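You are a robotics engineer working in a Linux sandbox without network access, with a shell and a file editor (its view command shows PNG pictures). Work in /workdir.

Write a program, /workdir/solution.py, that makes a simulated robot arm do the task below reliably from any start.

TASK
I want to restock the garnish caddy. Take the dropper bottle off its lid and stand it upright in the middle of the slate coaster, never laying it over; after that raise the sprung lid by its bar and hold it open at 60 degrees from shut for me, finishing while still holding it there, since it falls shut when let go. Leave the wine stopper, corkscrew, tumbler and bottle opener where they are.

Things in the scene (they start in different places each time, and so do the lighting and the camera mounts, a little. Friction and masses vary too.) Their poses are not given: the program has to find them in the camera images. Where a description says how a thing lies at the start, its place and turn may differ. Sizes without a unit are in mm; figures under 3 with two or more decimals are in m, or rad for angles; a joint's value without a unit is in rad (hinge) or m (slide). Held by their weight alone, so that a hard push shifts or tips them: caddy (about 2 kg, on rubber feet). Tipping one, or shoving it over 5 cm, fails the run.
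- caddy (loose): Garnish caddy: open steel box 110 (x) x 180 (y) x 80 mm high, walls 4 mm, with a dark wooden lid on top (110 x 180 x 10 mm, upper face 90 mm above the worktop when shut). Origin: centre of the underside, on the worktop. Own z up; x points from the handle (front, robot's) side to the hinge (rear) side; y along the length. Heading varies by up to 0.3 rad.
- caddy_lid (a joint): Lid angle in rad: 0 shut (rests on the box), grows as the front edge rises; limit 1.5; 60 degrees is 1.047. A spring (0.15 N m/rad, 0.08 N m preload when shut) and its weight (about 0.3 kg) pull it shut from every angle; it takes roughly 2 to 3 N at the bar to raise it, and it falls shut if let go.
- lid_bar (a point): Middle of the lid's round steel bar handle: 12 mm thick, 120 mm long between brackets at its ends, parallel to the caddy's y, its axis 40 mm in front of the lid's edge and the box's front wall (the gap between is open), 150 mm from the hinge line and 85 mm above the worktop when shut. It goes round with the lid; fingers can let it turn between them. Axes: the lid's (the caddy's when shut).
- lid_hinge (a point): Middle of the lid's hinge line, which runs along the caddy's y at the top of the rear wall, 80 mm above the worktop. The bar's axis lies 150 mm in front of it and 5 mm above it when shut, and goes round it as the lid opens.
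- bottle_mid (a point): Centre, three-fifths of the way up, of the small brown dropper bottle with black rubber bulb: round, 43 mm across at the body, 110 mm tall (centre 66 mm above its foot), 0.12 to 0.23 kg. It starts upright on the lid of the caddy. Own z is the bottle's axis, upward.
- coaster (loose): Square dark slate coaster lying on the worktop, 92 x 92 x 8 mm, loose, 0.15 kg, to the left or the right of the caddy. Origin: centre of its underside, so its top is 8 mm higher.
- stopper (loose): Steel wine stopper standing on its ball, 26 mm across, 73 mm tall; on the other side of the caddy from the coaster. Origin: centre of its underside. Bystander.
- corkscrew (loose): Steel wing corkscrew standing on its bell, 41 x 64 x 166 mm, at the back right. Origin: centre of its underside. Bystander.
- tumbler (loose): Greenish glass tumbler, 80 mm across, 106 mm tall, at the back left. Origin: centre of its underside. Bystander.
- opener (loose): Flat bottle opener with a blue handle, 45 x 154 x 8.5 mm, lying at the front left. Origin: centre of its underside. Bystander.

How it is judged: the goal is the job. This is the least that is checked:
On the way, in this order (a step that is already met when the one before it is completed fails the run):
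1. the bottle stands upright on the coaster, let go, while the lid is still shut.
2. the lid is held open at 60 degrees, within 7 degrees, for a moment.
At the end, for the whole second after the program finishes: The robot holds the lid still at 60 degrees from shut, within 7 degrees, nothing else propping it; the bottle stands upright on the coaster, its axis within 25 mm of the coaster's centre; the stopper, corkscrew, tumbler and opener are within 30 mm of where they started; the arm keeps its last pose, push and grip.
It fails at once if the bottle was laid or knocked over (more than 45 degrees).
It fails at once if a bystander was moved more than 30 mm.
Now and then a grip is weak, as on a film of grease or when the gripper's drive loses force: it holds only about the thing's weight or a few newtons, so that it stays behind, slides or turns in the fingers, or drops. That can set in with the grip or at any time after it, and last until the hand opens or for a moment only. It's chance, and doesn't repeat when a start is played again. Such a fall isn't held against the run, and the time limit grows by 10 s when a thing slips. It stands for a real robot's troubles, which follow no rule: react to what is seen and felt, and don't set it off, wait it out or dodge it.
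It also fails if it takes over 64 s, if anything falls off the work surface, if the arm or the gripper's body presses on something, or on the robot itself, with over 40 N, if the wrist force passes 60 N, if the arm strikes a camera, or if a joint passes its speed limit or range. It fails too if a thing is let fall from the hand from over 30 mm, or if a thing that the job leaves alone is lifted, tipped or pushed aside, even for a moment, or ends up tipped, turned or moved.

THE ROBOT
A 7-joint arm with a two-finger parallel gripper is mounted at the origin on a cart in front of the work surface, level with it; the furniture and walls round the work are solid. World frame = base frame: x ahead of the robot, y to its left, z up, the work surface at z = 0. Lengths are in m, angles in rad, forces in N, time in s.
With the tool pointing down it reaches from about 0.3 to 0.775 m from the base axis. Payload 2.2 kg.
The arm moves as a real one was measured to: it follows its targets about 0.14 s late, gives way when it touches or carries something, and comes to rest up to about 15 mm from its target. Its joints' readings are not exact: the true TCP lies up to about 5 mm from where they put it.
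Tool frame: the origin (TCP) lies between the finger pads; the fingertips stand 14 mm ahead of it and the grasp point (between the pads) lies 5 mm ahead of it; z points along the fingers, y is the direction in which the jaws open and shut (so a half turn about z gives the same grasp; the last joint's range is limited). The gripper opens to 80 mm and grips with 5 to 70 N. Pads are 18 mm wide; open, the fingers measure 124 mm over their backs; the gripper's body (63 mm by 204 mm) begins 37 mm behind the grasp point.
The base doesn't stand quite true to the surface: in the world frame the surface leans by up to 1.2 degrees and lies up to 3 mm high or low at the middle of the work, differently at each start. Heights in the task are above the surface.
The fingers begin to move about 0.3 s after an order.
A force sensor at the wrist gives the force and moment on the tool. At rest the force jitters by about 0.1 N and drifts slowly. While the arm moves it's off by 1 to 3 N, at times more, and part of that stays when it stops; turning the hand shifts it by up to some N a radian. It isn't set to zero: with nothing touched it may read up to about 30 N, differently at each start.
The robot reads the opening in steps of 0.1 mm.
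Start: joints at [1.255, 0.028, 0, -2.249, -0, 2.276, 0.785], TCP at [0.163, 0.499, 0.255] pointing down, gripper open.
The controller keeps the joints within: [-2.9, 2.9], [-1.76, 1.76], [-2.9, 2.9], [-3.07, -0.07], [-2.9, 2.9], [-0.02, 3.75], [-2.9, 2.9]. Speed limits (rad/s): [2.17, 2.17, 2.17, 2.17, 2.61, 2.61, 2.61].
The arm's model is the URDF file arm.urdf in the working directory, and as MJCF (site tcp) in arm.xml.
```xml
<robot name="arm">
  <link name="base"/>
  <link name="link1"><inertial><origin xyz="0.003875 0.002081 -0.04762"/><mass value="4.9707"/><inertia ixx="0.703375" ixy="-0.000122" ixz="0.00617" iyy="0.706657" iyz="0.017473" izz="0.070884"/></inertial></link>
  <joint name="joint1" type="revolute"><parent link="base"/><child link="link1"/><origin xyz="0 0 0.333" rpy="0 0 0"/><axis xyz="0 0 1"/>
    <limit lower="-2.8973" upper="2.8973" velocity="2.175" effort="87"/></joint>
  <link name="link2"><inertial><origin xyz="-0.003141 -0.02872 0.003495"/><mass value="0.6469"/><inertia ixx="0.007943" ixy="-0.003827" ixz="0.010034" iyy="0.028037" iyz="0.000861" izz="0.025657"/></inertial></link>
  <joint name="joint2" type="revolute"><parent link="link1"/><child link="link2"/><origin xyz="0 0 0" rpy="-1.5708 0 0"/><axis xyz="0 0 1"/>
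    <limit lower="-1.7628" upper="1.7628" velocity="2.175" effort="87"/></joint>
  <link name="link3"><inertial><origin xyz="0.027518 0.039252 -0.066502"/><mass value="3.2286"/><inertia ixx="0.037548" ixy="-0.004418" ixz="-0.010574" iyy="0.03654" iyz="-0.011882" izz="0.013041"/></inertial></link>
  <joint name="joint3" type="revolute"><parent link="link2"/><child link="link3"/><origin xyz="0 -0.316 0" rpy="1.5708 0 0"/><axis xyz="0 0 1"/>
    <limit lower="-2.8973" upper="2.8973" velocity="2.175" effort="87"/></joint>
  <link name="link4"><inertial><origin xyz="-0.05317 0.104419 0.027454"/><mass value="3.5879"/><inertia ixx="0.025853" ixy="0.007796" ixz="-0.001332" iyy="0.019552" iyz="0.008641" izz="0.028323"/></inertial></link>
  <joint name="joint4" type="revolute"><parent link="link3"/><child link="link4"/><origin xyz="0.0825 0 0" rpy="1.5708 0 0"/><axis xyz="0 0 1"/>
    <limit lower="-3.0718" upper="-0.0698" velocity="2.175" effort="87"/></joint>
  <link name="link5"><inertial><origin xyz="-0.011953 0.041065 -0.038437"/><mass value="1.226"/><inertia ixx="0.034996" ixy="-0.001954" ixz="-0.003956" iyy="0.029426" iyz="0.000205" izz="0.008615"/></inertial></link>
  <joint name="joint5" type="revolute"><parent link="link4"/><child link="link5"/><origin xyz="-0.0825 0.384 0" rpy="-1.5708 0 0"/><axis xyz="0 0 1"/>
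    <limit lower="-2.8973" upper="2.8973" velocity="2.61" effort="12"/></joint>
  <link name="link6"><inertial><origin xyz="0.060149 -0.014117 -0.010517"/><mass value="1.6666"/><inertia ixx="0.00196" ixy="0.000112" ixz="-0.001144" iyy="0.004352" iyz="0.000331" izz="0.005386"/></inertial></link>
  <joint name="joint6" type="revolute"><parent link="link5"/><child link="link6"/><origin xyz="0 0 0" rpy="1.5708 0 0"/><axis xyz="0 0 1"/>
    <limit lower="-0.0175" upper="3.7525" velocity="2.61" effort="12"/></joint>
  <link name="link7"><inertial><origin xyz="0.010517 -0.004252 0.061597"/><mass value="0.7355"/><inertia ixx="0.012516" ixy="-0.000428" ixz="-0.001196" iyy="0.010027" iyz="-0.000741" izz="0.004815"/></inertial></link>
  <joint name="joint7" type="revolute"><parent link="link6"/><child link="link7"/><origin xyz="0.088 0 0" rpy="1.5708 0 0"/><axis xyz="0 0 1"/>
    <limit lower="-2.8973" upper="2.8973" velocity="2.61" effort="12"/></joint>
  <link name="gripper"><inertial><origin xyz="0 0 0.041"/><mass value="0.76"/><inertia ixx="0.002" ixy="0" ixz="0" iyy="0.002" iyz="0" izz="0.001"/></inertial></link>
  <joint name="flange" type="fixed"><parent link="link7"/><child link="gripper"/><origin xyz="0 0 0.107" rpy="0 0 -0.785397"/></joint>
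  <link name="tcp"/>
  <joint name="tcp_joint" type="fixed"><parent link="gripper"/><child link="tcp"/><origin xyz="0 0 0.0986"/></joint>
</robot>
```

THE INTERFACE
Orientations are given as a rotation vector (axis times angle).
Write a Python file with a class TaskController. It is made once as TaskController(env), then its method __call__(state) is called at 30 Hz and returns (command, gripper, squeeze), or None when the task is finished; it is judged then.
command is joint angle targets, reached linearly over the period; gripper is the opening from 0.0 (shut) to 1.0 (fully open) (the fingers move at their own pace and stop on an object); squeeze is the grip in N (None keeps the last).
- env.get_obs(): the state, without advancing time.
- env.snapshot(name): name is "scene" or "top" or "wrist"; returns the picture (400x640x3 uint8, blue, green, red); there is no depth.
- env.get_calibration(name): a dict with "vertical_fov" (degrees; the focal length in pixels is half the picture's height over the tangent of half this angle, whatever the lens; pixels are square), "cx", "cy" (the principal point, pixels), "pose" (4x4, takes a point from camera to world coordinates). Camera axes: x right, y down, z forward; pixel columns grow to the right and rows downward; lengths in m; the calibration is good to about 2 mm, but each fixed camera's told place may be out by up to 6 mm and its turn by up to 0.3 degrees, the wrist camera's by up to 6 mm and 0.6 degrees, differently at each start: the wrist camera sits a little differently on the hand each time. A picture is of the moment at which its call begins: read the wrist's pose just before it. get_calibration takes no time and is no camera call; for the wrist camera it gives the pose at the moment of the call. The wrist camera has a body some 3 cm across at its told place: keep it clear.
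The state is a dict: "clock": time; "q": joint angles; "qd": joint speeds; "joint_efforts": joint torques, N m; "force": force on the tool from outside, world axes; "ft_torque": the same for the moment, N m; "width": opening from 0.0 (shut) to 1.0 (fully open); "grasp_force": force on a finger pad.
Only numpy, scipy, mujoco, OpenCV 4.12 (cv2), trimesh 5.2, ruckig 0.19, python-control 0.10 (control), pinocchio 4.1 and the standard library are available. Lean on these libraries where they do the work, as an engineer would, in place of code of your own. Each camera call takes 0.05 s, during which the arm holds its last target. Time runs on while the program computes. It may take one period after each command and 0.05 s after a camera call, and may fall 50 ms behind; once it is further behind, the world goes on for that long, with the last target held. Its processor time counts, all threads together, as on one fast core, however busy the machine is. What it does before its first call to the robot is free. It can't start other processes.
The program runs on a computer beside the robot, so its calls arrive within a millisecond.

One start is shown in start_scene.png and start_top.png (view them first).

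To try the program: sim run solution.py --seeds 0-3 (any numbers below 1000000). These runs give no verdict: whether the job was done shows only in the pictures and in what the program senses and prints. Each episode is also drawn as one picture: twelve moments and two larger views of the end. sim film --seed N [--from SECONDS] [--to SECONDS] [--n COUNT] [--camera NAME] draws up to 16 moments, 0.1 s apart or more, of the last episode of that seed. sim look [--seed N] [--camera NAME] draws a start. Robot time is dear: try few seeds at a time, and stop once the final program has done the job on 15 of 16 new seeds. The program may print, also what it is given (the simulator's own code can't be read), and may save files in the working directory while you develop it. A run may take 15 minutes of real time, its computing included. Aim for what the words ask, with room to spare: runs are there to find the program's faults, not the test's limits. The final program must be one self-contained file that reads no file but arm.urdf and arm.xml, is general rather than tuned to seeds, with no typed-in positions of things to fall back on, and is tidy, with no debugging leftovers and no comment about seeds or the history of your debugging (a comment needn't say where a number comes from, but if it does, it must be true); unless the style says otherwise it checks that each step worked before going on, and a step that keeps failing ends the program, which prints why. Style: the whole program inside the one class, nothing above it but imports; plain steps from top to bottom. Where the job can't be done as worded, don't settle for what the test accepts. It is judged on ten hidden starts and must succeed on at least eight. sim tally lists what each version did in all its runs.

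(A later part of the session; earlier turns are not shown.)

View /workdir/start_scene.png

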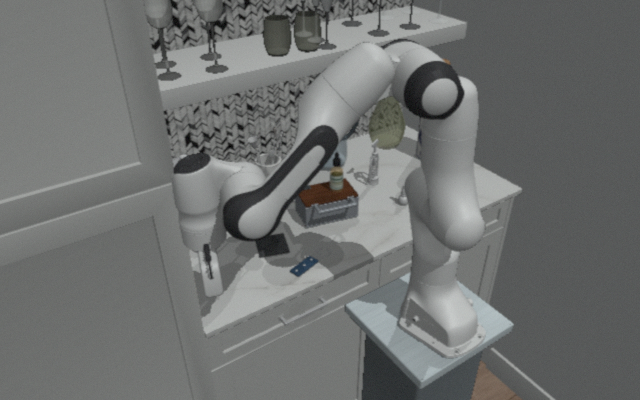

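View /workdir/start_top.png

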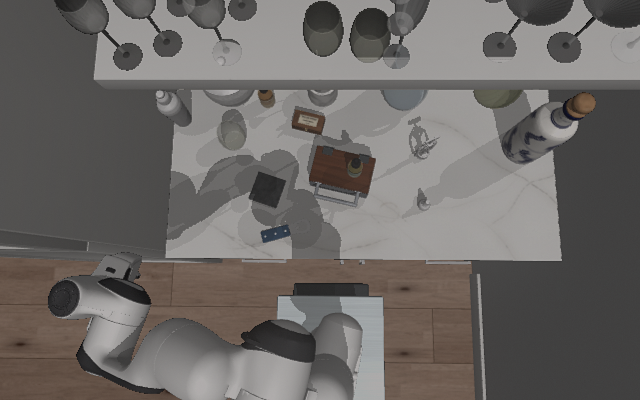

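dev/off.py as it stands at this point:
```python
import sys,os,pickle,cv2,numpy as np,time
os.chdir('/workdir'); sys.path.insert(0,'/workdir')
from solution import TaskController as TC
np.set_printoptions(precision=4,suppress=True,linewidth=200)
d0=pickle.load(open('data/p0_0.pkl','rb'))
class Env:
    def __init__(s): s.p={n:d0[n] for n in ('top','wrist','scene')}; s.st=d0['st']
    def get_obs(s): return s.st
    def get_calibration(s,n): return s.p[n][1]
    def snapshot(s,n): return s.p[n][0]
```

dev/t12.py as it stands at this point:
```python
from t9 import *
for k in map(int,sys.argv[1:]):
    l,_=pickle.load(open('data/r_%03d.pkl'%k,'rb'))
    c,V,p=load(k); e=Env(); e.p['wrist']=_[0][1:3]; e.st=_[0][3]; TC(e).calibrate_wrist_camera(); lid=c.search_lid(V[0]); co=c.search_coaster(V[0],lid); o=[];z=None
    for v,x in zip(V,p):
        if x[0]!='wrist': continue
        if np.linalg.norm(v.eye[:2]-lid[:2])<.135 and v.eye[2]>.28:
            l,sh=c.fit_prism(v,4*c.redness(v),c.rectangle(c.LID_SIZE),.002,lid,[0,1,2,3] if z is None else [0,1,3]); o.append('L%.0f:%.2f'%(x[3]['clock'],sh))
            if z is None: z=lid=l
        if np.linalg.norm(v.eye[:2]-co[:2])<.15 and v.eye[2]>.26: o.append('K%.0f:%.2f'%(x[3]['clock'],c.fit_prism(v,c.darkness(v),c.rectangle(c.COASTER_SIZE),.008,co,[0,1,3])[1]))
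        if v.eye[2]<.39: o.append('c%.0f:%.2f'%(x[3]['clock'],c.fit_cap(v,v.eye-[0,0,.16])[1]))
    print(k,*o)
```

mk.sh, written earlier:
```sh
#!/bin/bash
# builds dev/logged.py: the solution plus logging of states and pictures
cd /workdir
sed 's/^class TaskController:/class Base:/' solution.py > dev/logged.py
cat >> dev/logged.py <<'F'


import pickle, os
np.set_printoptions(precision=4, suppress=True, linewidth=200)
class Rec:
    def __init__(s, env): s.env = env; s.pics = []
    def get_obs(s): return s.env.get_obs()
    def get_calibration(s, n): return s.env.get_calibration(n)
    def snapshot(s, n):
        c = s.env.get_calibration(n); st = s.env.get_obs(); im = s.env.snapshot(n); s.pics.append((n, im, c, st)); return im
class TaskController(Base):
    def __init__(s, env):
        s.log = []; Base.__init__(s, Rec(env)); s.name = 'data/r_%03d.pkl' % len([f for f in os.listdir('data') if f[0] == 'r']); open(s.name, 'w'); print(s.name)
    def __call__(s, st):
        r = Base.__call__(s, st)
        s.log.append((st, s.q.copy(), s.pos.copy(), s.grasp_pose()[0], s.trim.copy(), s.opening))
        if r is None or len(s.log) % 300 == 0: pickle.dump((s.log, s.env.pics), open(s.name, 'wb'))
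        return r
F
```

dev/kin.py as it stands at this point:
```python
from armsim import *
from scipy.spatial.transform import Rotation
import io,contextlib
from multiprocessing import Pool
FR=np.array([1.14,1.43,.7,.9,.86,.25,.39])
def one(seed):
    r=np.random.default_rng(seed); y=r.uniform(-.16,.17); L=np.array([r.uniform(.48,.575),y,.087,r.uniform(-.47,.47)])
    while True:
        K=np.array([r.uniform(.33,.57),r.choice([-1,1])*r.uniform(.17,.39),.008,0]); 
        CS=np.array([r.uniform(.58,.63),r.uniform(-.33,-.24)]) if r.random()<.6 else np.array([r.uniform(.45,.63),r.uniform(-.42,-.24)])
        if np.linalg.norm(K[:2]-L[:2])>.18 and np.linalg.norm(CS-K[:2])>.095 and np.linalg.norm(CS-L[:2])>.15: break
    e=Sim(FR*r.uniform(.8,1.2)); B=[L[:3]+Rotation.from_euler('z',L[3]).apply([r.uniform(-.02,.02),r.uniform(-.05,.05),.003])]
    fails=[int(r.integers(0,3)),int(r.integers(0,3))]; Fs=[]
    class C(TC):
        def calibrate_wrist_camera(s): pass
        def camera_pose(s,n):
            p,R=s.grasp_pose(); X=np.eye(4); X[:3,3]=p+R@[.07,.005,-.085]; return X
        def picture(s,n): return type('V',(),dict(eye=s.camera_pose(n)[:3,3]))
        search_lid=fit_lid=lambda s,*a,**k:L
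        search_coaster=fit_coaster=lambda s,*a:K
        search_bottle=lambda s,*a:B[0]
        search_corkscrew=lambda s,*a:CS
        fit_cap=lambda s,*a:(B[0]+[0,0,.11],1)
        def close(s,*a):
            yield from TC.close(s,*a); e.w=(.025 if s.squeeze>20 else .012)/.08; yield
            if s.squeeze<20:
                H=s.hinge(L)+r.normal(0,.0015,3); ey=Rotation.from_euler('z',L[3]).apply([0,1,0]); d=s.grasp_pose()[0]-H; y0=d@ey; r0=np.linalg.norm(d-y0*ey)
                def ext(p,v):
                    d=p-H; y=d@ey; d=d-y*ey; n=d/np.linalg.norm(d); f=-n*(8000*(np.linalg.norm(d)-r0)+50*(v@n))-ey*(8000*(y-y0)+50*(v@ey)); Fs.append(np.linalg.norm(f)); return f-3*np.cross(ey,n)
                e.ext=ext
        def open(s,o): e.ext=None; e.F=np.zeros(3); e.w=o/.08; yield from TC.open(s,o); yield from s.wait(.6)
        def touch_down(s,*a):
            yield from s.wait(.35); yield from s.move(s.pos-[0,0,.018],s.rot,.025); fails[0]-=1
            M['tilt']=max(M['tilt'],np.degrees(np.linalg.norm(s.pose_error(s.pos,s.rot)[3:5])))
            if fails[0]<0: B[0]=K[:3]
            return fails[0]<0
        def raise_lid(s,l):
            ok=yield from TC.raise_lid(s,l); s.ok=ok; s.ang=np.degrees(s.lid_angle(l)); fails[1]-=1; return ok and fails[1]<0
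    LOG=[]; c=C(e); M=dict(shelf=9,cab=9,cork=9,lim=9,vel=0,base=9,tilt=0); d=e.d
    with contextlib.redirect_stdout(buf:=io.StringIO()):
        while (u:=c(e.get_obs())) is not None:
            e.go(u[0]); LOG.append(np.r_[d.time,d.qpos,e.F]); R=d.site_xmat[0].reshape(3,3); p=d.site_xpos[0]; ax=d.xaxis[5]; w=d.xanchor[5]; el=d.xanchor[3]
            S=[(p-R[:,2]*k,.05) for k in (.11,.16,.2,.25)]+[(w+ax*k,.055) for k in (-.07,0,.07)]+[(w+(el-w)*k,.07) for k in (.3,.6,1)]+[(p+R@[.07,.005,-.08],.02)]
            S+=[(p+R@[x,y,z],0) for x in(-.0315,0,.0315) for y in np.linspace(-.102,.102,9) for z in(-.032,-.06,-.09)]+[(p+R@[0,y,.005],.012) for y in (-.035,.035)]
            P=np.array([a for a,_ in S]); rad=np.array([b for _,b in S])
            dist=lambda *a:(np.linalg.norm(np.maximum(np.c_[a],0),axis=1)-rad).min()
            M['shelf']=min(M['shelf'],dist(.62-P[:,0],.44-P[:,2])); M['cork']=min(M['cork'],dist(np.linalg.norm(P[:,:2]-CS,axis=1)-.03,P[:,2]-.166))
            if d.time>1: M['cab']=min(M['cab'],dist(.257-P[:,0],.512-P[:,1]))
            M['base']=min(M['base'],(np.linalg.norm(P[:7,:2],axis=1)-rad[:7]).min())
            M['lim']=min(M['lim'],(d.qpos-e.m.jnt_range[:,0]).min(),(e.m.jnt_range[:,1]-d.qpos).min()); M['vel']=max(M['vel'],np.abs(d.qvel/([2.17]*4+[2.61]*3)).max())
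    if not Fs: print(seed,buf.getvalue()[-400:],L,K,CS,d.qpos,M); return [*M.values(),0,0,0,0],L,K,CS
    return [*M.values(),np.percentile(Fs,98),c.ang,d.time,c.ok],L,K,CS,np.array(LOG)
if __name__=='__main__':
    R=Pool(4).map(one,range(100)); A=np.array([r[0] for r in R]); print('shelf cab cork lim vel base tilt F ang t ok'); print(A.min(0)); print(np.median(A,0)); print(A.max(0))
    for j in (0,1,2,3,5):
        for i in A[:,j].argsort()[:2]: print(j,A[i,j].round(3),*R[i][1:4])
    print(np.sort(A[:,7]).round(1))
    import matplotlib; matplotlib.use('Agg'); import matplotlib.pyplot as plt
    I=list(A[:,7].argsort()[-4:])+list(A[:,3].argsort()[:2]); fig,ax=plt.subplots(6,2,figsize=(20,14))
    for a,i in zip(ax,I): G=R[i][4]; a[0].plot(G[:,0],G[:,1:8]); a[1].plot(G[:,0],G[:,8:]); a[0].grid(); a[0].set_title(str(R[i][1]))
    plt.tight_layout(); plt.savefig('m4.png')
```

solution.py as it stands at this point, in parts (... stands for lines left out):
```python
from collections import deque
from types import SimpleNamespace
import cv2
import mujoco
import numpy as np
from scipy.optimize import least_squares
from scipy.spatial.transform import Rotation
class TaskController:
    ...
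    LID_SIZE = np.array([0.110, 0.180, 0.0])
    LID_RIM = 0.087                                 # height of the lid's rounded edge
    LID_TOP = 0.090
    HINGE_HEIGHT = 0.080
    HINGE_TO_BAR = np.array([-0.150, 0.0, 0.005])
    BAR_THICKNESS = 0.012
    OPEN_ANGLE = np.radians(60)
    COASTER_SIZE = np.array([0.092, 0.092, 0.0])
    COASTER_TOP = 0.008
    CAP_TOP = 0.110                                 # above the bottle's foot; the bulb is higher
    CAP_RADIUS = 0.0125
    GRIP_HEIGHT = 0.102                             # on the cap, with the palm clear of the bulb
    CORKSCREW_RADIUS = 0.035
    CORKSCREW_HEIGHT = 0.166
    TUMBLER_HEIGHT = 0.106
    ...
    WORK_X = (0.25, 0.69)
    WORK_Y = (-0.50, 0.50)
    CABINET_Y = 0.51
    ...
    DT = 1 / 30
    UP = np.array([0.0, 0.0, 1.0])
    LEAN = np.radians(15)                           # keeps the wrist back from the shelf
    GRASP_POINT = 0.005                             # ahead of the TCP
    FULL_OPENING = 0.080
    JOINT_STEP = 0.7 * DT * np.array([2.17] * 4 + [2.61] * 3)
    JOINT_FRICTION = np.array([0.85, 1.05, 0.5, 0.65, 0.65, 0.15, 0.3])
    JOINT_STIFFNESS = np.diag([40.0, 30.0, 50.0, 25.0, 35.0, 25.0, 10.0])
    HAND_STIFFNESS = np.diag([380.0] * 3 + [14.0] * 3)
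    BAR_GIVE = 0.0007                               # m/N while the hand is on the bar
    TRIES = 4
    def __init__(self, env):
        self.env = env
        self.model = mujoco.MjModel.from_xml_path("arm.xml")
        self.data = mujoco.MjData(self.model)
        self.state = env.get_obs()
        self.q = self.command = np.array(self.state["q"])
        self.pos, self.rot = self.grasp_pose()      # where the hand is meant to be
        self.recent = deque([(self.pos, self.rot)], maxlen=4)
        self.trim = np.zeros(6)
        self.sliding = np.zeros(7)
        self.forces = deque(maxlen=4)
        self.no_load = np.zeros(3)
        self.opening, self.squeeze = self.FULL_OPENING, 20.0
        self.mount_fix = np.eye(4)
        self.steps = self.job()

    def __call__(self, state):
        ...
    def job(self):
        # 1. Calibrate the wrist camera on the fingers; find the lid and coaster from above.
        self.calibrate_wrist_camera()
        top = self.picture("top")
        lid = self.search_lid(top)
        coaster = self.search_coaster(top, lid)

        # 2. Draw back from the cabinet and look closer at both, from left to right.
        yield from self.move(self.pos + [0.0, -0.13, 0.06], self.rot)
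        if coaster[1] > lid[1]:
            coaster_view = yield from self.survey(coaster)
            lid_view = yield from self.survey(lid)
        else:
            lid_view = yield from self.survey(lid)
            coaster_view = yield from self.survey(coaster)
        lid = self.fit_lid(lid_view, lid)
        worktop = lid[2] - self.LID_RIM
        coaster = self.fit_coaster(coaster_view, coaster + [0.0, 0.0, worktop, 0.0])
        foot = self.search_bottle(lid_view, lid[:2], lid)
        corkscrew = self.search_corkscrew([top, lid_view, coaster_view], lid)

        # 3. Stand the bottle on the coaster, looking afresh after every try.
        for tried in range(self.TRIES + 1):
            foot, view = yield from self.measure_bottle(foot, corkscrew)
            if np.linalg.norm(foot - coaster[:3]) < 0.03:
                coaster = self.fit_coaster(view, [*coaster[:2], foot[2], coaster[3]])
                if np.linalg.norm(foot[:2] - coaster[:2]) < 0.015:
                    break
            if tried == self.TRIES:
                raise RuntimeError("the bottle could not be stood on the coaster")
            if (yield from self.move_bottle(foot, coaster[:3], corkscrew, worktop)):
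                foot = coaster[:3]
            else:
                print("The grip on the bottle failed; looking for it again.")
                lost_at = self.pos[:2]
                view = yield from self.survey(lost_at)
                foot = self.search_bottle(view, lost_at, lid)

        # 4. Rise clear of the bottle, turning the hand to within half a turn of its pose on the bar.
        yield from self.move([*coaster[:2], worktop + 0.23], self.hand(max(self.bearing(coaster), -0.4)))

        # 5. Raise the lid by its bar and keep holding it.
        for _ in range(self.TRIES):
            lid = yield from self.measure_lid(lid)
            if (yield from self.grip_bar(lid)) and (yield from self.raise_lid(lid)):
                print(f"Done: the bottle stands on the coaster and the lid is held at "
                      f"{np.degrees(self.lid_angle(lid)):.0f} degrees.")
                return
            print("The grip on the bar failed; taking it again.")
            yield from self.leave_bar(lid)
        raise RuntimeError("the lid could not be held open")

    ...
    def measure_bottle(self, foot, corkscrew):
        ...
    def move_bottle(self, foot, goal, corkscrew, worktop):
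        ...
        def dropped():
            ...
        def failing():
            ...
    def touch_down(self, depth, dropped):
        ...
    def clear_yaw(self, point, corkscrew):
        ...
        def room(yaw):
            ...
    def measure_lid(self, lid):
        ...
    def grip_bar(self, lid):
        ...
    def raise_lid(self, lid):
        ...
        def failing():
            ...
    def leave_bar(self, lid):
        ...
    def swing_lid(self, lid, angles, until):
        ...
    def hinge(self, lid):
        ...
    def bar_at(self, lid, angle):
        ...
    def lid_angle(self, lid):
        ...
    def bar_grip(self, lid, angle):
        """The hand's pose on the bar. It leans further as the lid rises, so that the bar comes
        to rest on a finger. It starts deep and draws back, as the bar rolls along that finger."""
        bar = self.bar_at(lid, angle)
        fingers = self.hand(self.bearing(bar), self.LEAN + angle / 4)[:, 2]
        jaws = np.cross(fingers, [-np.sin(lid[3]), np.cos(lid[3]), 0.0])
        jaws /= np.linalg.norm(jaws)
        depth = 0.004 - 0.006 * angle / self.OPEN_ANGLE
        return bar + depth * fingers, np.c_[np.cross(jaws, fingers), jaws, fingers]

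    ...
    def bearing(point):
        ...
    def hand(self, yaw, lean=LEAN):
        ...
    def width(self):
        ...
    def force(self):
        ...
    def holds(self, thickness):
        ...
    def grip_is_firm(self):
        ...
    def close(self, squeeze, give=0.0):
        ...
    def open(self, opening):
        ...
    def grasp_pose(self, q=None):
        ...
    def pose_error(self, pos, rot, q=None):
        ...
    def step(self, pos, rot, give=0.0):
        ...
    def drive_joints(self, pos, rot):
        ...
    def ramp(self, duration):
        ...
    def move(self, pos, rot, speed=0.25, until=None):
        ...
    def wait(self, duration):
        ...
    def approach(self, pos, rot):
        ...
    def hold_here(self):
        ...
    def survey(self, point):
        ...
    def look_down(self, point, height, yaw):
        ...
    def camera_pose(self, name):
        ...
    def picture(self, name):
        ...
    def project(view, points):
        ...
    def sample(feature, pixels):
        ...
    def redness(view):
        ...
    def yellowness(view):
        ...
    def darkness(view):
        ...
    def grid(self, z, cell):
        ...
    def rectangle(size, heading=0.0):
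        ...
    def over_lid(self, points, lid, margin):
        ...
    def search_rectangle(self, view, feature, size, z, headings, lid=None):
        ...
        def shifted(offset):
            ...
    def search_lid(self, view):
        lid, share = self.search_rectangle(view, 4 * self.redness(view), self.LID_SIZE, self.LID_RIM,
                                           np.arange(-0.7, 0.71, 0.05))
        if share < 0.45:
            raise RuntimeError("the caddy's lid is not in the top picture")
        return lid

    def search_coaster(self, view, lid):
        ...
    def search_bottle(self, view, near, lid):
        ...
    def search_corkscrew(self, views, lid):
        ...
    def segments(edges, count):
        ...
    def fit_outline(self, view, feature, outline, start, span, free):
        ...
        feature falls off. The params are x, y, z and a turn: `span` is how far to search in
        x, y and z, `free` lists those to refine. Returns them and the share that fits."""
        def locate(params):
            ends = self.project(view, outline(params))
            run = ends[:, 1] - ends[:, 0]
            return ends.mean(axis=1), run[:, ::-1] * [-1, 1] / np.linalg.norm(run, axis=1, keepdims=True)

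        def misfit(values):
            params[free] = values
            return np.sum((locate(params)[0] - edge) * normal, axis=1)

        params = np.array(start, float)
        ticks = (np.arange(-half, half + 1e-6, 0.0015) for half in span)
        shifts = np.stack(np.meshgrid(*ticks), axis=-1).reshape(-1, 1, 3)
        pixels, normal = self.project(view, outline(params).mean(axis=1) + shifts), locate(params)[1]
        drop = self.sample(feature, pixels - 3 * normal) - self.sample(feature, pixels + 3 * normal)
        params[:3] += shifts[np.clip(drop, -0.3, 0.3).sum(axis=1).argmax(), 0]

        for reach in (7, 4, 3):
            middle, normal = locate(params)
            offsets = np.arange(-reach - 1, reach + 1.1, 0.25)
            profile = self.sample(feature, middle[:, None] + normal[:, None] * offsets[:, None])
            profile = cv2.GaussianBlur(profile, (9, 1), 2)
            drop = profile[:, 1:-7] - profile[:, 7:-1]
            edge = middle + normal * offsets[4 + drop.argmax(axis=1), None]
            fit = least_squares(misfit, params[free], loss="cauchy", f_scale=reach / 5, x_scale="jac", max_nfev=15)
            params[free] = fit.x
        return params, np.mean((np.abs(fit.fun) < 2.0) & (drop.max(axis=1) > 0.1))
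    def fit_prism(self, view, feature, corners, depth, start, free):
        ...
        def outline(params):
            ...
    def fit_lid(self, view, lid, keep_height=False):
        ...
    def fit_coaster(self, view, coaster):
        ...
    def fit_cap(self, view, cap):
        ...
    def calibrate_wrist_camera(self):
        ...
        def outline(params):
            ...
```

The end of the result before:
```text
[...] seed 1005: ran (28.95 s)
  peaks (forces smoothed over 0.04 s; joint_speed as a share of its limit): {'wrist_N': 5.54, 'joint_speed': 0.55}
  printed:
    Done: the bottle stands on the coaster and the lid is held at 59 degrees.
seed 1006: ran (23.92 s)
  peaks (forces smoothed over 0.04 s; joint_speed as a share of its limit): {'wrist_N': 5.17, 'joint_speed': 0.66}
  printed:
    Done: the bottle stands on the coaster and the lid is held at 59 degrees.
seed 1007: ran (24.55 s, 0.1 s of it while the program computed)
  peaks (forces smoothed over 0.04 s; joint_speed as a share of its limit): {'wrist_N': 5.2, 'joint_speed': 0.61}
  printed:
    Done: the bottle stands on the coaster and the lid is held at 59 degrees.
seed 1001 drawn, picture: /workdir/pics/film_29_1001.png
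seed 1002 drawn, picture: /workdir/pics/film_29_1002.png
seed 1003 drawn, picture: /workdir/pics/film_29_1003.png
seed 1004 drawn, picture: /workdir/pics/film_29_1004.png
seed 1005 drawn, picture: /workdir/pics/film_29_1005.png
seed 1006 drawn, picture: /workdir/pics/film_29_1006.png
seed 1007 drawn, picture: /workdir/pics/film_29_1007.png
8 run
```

```bash
cd /workdir; f=$(sim look --seed 1000 --camera wrist | sed 's/picture: //'); mv $f looks/wrist_1000.png; cd dev; cat > t13.py <<'E'
from off import *
import glob
class C(TC):
    def fit_outline(s,v,f,o,*a):
        r=TC.fit_outline(s,v,f,o,*a); s.o=s.project(v,o(r[0]).mean(1)); s.r=r; return r
out=[]
for fn in sorted(glob.glob('looks/wrist_*.png')):
    e=Env(); im=cv2.imread(fn); e.p['wrist']=(im,d0['wrist'][1]); c=C(e)
    try: c.calibrate_wrist_camera()
    except RuntimeError as x: print(x)
    if c.r[1]<.97:
        print(fn,c.r[0]*1e3,c.r[1]); im=cv2.resize(cv2.convertScaleAbs(im[260:400,90:540],alpha=1.5),None,fx=3,fy=3,interpolation=cv2.INTER_NEAREST)
        for p in c.o: cv2.circle(im,tuple(((p-[90,260]+.5)*3).astype(int)),1,(0,255,0),-1)
        out.append(im)
if out: cv2.imwrite('m.png',np.vstack(out[:5]))
E
python3 t13.py; cd ..; python3 -c "
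import cv2,numpy as np
c=[cv2.resize(cv2.imread(f'pics/film_29_{i}.png')[675:],None,fx=.8,fy=.8) for i in range(1001,1008)];c.append(c[0]*0)
cv2.imwrite('m2.png',np.vstack([np.hstack(c[i:i+2]) for i in range(0,8,2)]))"
```

View /workdir/m.png

View /workdir/m2.png

```text
the wrist camera does not see the fingers where they should be
looks/wrist_1000.png [-0. -0.  0. -0.] 0.6875
```

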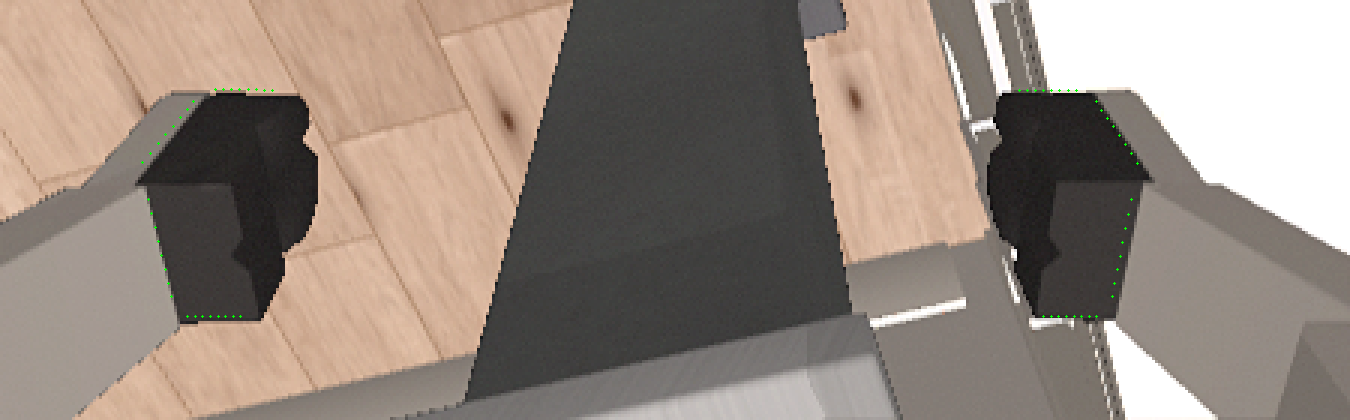

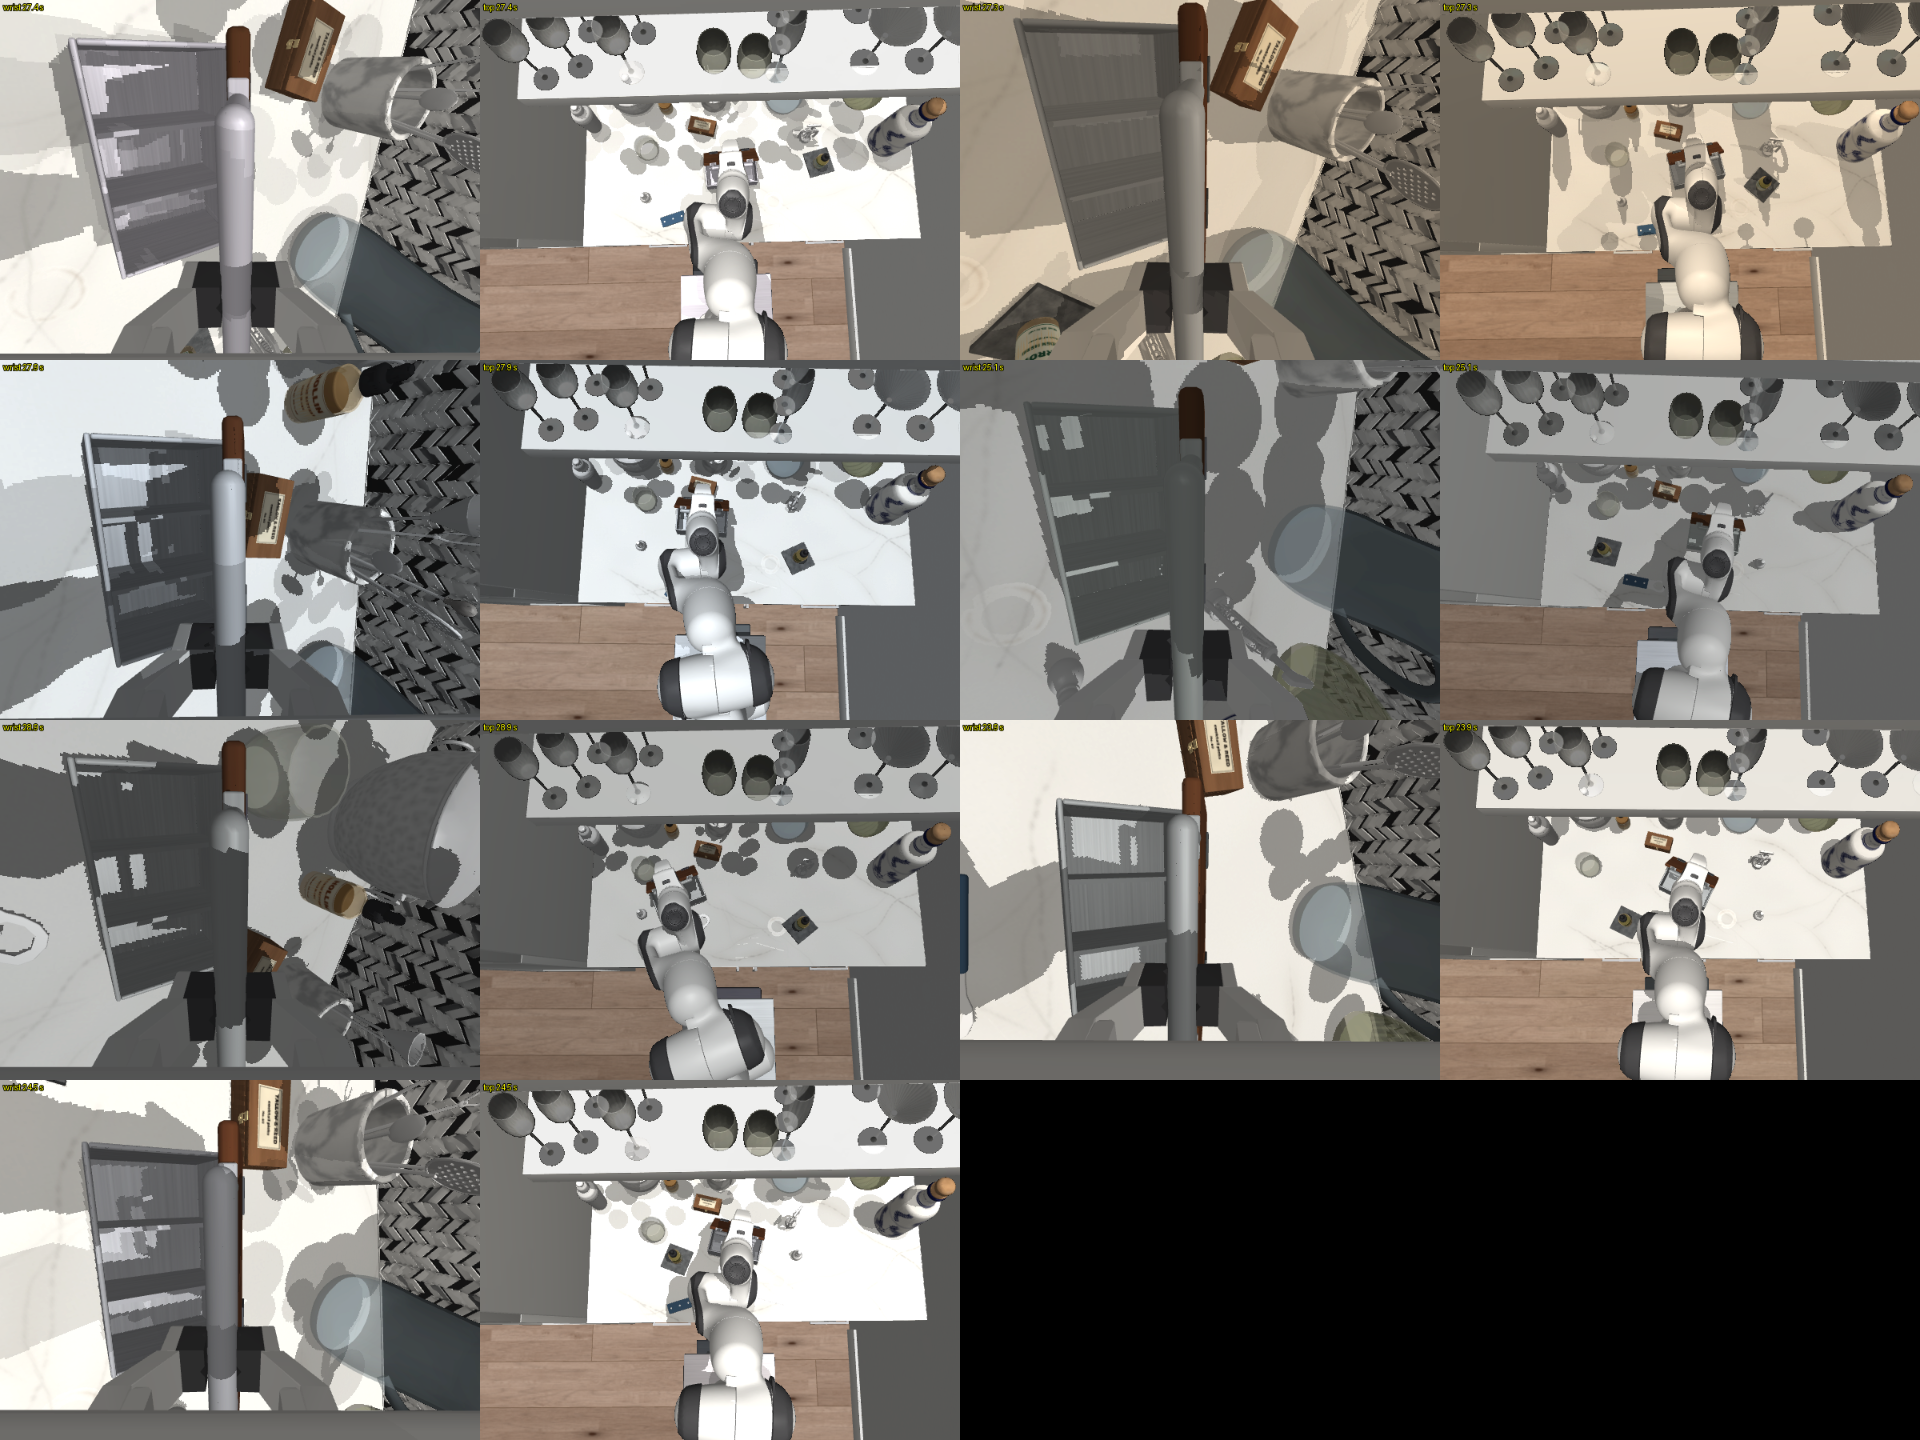

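```bash
cd /workdir; python3 - <<'E'
s=open('solution.py').read()
def rep(a,b):
    global s
    assert s.count(a)==1,(a,s.count(a)); s=s.replace(a,b)
rep('''        def misfit(values):
            params[free] = values
            return np.sum((locate(params)[0] - edge) * normal, axis=1)

        params = np.array(start, float)
''','''        def misfit(change):
            return np.sum((locate(params + change @ basis)[0] - edge) * normal, axis=1)

        params, basis = np.array(start, float), np.diag([0.003, 0.003, 0.003, 0.03])[free]
''')
rep('''            fit = least_squares(misfit, params[free], loss="cauchy", f_scale=reach / 5, x_scale="jac", max_nfev=15)
            params[free] = fit.x
''','''            fit = least_squares(misfit, np.zeros(len(free)), loss="cauchy", f_scale=reach / 5, max_nfev=15)
            params += fit.x @ basis
''')
open('solution.py','w').write(s)
E
for s in $(seq 100 179); do for c in top wrist; do f=$(sim look --seed $s --camera $c | sed 's/picture: //'); mv $f looks/${c}_$s.png; done; done
cd dev; python3 t13.py; python3 t12.py 0 1 10 11 12 13 14 15 16 17 18 | grep -v mount; cat > t14.py <<'E'
from off import *
import glob
class C(TC):
    def search_rectangle(s,*a):
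        r=TC.search_rectangle(s,*a); s.sh=r[1]; return r
e=Env();c=C(e);A=[];out=[]
for s in range(100,180):
    im=cv2.imread(f'looks/top_{s}.png'); e.p['top']=(im,d0['top'][1]); v=c.picture('top'); l=c.search_lid(v); a=c.sh; k=c.search_coaster(v,l); A.append([a,c.sh,*l[[0,1,3]],*k[:2],np.hypot(*k[:2])]); im=im.copy()
    for p,z in ((l,c.LID_SIZE),(k,c.COASTER_SIZE)): cv2.polylines(im,[c.project(v,p[:3]+c.rectangle(z,p[3])).round().astype('i4')],True,(0,255,0))
    out.append(cv2.resize(im[85:265,170:490],(240,135),interpolation=cv2.INTER_AREA))
print(np.min(A,0),np.max(A,0)); cv2.imwrite('m2.png',np.vstack([np.hstack(out[i:i+8]) for i in range(0,80,8)]))
E
python3 t14.py
```

View /workdir/m2.png

```text
looks/wrist_133.png [1.3422 2.9556 0.4723 2.5352] 0.921875
looks/wrist_168.png [ 3.779  -2.2772 -2.3512  4.8957] 0.953125
looks/wrist_169.png [-2.487   0.4149 -0.087   5.2164] 0.96875
0 K4:1.00 L5:0.90 L6:0.90 c6:1.00 L13:0.90 c13:1.00 K24:0.97 c24:1.00 L26:0.81 c26:0.44 L36:0.10 c36:0.41
1 K3:1.00 L4:0.88 L5:0.90 c5:1.00 K16:1.00 c16:1.00 L19:0.75 c19:0.29 L26:0.80 c26:0.26 L35:0.28 c35:0.25
10 L3:0.90 K5:0.90 L7:0.90 c7:1.00 K16:0.74 c16:1.00 L19:0.66 c19:0.90 L27:0.09 c27:0.39
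11 L3:0.90 K5:1.00 L6:0.90 c6:1.00 K15:1.00 c15:1.00 L19:0.79 c19:0.40 L27:0.28 c27:0.26
12 K3:0.84 L4:0.90 L5:0.90 c5:1.00 K14:0.94 c14:1.00 L17:0.80 c17:0.40 L24:0.06 c24:0.38
13 K3:1.00 L4:0.90 L5:0.90 c5:1.00 K14:1.00 c14:1.00 L16:0.76 c16:0.55 L23:0.29 c23:0.50
14 K3:1.00 L4:0.90 L5:0.90 c5:1.00 c13:0.40 c14:0.46 c14:0.40
15 L3:0.90 K5:1.00 L7:0.90 c7:1.00 L14:0.81 L15:0.79 c15:1.00 K24:1.00 c24:1.00 L28:0.88 c28:0.40 L35:0.85 c35:0.29 L43:0.28 c43:0.45
16 L4:0.94 K5:0.99 L6:0.90 c6:1.00 L11:0.90 L12:0.90 c12:1.00 K21:1.00 c21:1.00 L25:0.57 c25:0.40
17 L3:0.90 K4:1.00 L6:0.90 c6:1.00 K14:1.00 c14:1.00 L17:0.76 c17:0.34
18 K3:1.00 L4:0.90 L5:0.90 c5:1.00 K13:1.00 c13:1.00 L16:0.82 K16:0.53 c16:0.26
[ 0.7186  0.9428  0.454  -0.179  -0.7     0.295  -0.389   0.3816] [0.9433 1.     0.541  0.193  0.65   0.55   0.406  0.6329]
```

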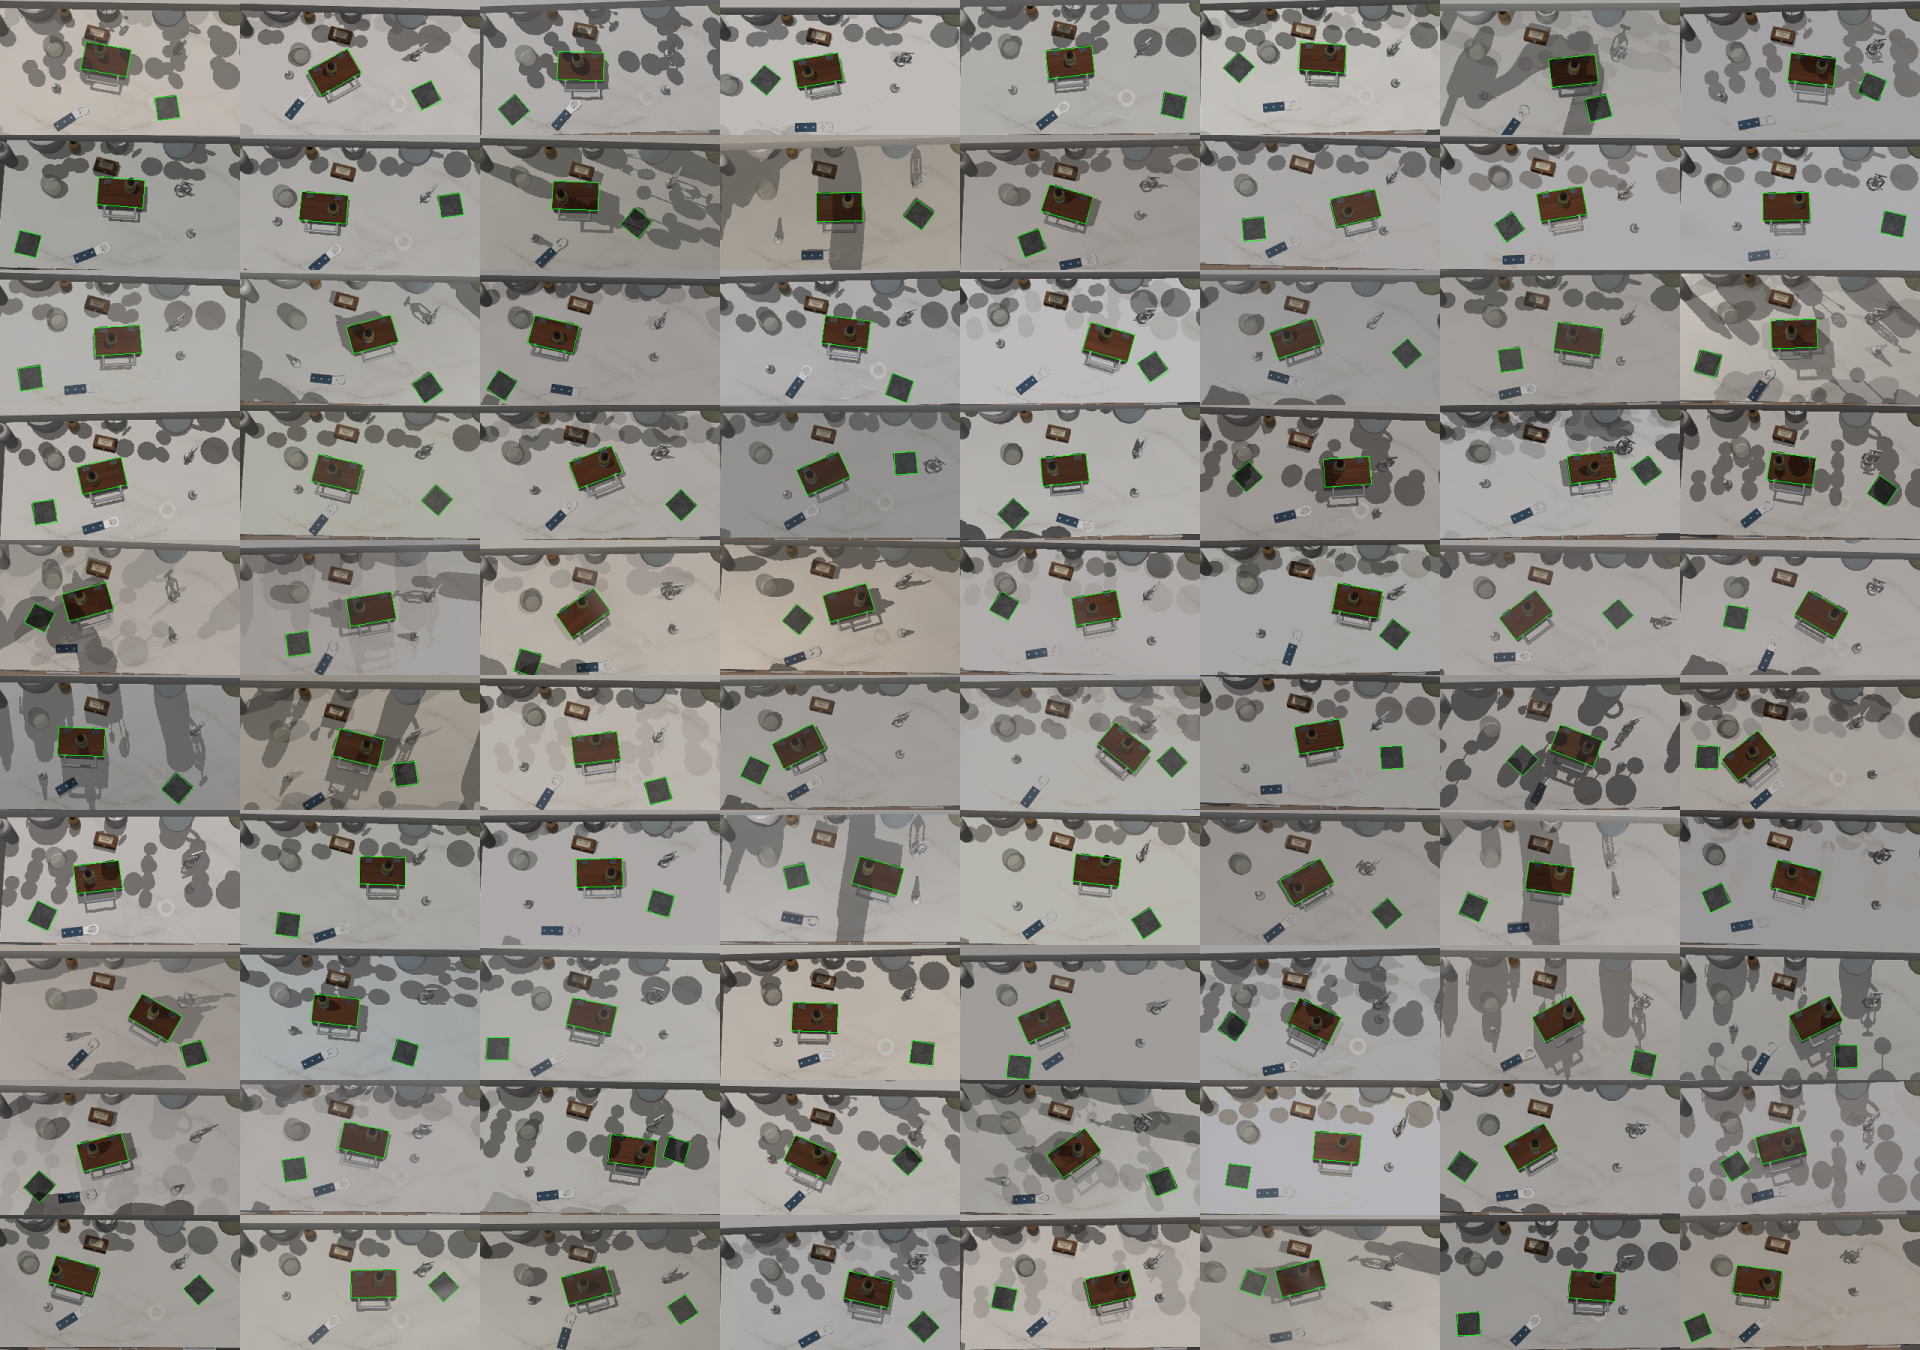

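```bash
cd /workdir; sed -i 's/np.arange(-0.7, 0.71, 0.05)/np.arange(-0.9, 0.91, 0.05)/' solution.py; cd dev; cat > t15.py <<'E'
from off import *
from scipy.spatial.transform import Rotation
e=Env();c=TC(e);Ls=[]
for s in [*range(10,58),*range(100,180)]:
    e.p['top']=(cv2.imread(f'looks/top_{s}.png'),d0['top'][1]); v=c.picture('top'); l=c.search_lid(v); k=c.search_coaster(v,l); Ls.append((s,l+[.02,0,0,0],k+[.02,0,0,0]))
pickle.dump(Ls,open('dev/layouts.pkl','wb'))
E
python3 t15.py; cat > t16.py <<'E'
from off import *
from scipy.spatial.transform import Rotation
c=TC(Env()); R=[]
G=np.array([[x,y,z] for x in np.linspace(-.0315,.0315,5) for y in np.linspace(-.102,.102,21) for z in (-.037,-.06,-.08,-.105)]+[[.07+.015*np.cos(a),.005+.015*np.sin(a),-.075] for a in range(7)])
for s,l,k in pickle.load(open('dev/layouts.pkl','rb')):
    p,r=c.bar_grip(l,0.); P=p+G@r.T; d=np.linalg.norm(P[:,:2]-k[:2],axis=1)
    cl=min(np.hypot(np.maximum(d-rr,0),np.maximum(P[:,2]-h,0)).min() for rr,h in((.0215,.09),(.0125,.118),(.007,.143)))
    R.append([s,cl,*Rotation.from_euler('z',-l[3]).apply(k[:3]-c.bar_at(l,0.))[:2],l[3],l[3]-c.bearing(l)])
R=np.array(R); print(R[R[:,1].argsort()[:10]]); print(R.min(0),R.max(0))
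E
python3 t16.py
```

```text
[[163.       0.012   -0.0922  -0.0495   0.45     0.5857]
 [106.       0.0402  -0.0555  -0.0874   0.1      0.2158]
 [112.       0.0503  -0.086    0.0979  -0.3     -0.3831]
 [ 33.       0.0653  -0.0539   0.1456   0.05    -0.01  ]
 [160.       0.0735  -0.0232   0.1672   0.4      0.136 ]
 [ 44.       0.0809  -0.0651  -0.1245   0.4      0.662 ]
 [146.       0.0984  -0.0306   0.1814  -0.4     -0.2617]
 [ 49.       0.1002  -0.0074   0.1933   0.25     0.0803]
 [ 54.       0.1198   0.0451   0.1897  -0.15    -0.2499]
 [118.       0.1228  -0.1423   0.1654  -0.25    -0.56  ]]
[10.      0.012  -0.2229 -0.5189 -0.7    -0.6926] [179.       0.4652   0.2565   0.482    0.65     0.662 ]
```

```bash
cd /workdir; python3 - <<'E'
s=open('solution.py').read()
def rep(a,b):
    global s
    assert s.count(a)==1,(a,s.count(a)); s=s.replace(a,b)
rep('''        # 5. Raise the lid by its bar and keep holding it.
''','''        # 5. Raise the lid by its bar, off its middle if the bottle stands close, and keep holding it.
        beside = Rotation.from_euler("z", -lid[3]).apply(foot - lid[:3])[1]
        self.bar_shift = -np.sign(beside) * np.clip(0.11 - abs(beside), 0.0, 0.03)
''')
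rep('''        bar = self.bar_at(lid, angle)
        fingers = self.hand(self.bearing(bar), self.LEAN + angle / 4)[:, 2]
        jaws = np.cross(fingers, [-np.sin(lid[3]), np.cos(lid[3]), 0.0])
''','''        along = np.array([-np.sin(lid[3]), np.cos(lid[3]), 0.0])
        bar = self.bar_at(lid, angle) + self.bar_shift * along
        fingers = self.hand(self.bearing(bar), self.LEAN + angle / 4)[:, 2]
        jaws = np.cross(fingers, along)
''')
rep("        self.mount_fix = np.eye(4)\n","        self.mount_fix = np.eye(4)\n        self.bar_shift = 0.0\n")
open('solution.py','w').write(s)
s=open('dev/kin.py').read()
s=s.replace("    e=Sim(FR*","    _,L,K=pickle.load(open('dev/layouts.pkl','rb'))[seed]; K[0]=max(K[0],.33)\n    if np.linalg.norm(CS-K[:2])<.095 or np.linalg.norm(CS-L[:2])<.15: CS=np.array([.66,-.42])\n    e=Sim(FR*").replace("range(100)","range(128)")
open('dev/kin.py','w').write(s)
E
(cd dev; OMP_NUM_THREADS=1 python3 kin.py 2>&1 | head -12); dev/mk.sh; sim run dev/logged.py --seeds 163,144; cd dev; python3 t12.py 19 20
```

```text
shelf cab cork lim vel base tilt F ang t ok
[ 0.0335  0.022   0.0297  0.1538  0.5288  0.152   0.0087  1.953  58.8351 21.3667  1.    ]
[ 0.074   0.0829  0.1382  0.2499  0.5855  0.2136  0.0423  6.5579 59.0304 44.2667  1.    ]
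[ 0.1145  0.0856  0.3884  0.4642  0.7274  0.257   0.0798  9.3365 59.2018 70.2667  1.    ]
0 0.033 [ 0.537 -0.095  0.087  0.15 ] [ 0.549 -0.359  0.008  0.4  ] [ 0.6123 -0.2638]
0 0.039 [ 0.558  0.103  0.087 -0.05 ] [0.396 0.31  0.008 0.5  ] [ 0.6015 -0.2772]
1 0.022 [ 0.51   0.025  0.087 -0.25 ] [0.393 0.406 0.008 0.   ] [ 0.5896 -0.3011]
1 0.025 [ 0.528  0.157  0.087 -0.15 ] [0.357 0.406 0.008 0.4  ] [ 0.5966 -0.3718]
2 0.03 [ 0.516 -0.062  0.087  0.   ] [ 0.513 -0.353  0.008  0.7  ] [ 0.5993 -0.3107]
2 0.036 [0.495 0.124 0.087 0.65 ] [ 0.501 -0.245  0.008  0.7  ] [ 0.5971 -0.2956]
3 0.154 [0.516 0.031 0.087 0.05 ] [0.36  0.169 0.008 0.7  ] [ 0.5909 -0.2655]
3 0.16 [ 0.498 -0.068  0.087  0.45 ] [ 0.351 -0.194  0.008  0.   ] [ 0.6244 -0.3755]
seed 163: ran (27.1 s, 0.05 s of it while the program computed)
  peaks (forces smoothed over 0.04 s; joint_speed as a share of its limit): {'wrist_N': 7.0, 'joint_speed': 0.57}
  printed:
    data/r_019.pkl
    Done: the bottle stands on the coaster and the lid is held at 59 degrees.
seed 144: ran (32.2 s, 0.12 s of it while the program computed)
  peaks (forces smoothed over 0.04 s; joint_speed as a share of its limit): {'wrist_N': 4.27, 'joint_speed': 0.56}
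  printed:
    data/r_020.pkl
    The grip on the bottle failed; looking for it again.
    Done: the bottle stands on the coaster and the lid is held at 59 degrees.
seed 144 drawn, picture: /workdir/pics/film_31_144.png
seed 163 drawn, picture: /workdir/pics/film_31_163.png
2 run
19 L3:0.91 K5:1.00 L6:0.91 c6:1.00 K14:1.00 c14:1.00 L18:0.89 c18:0.38
20 L4:0.90 L5:0.90 K5:1.00 L6:0.90 c6:1.00 L11:0.90 L12:0.90 c12:1.00 K21:1.00 c21:1.00 L23:0.80 c23:0.35
```

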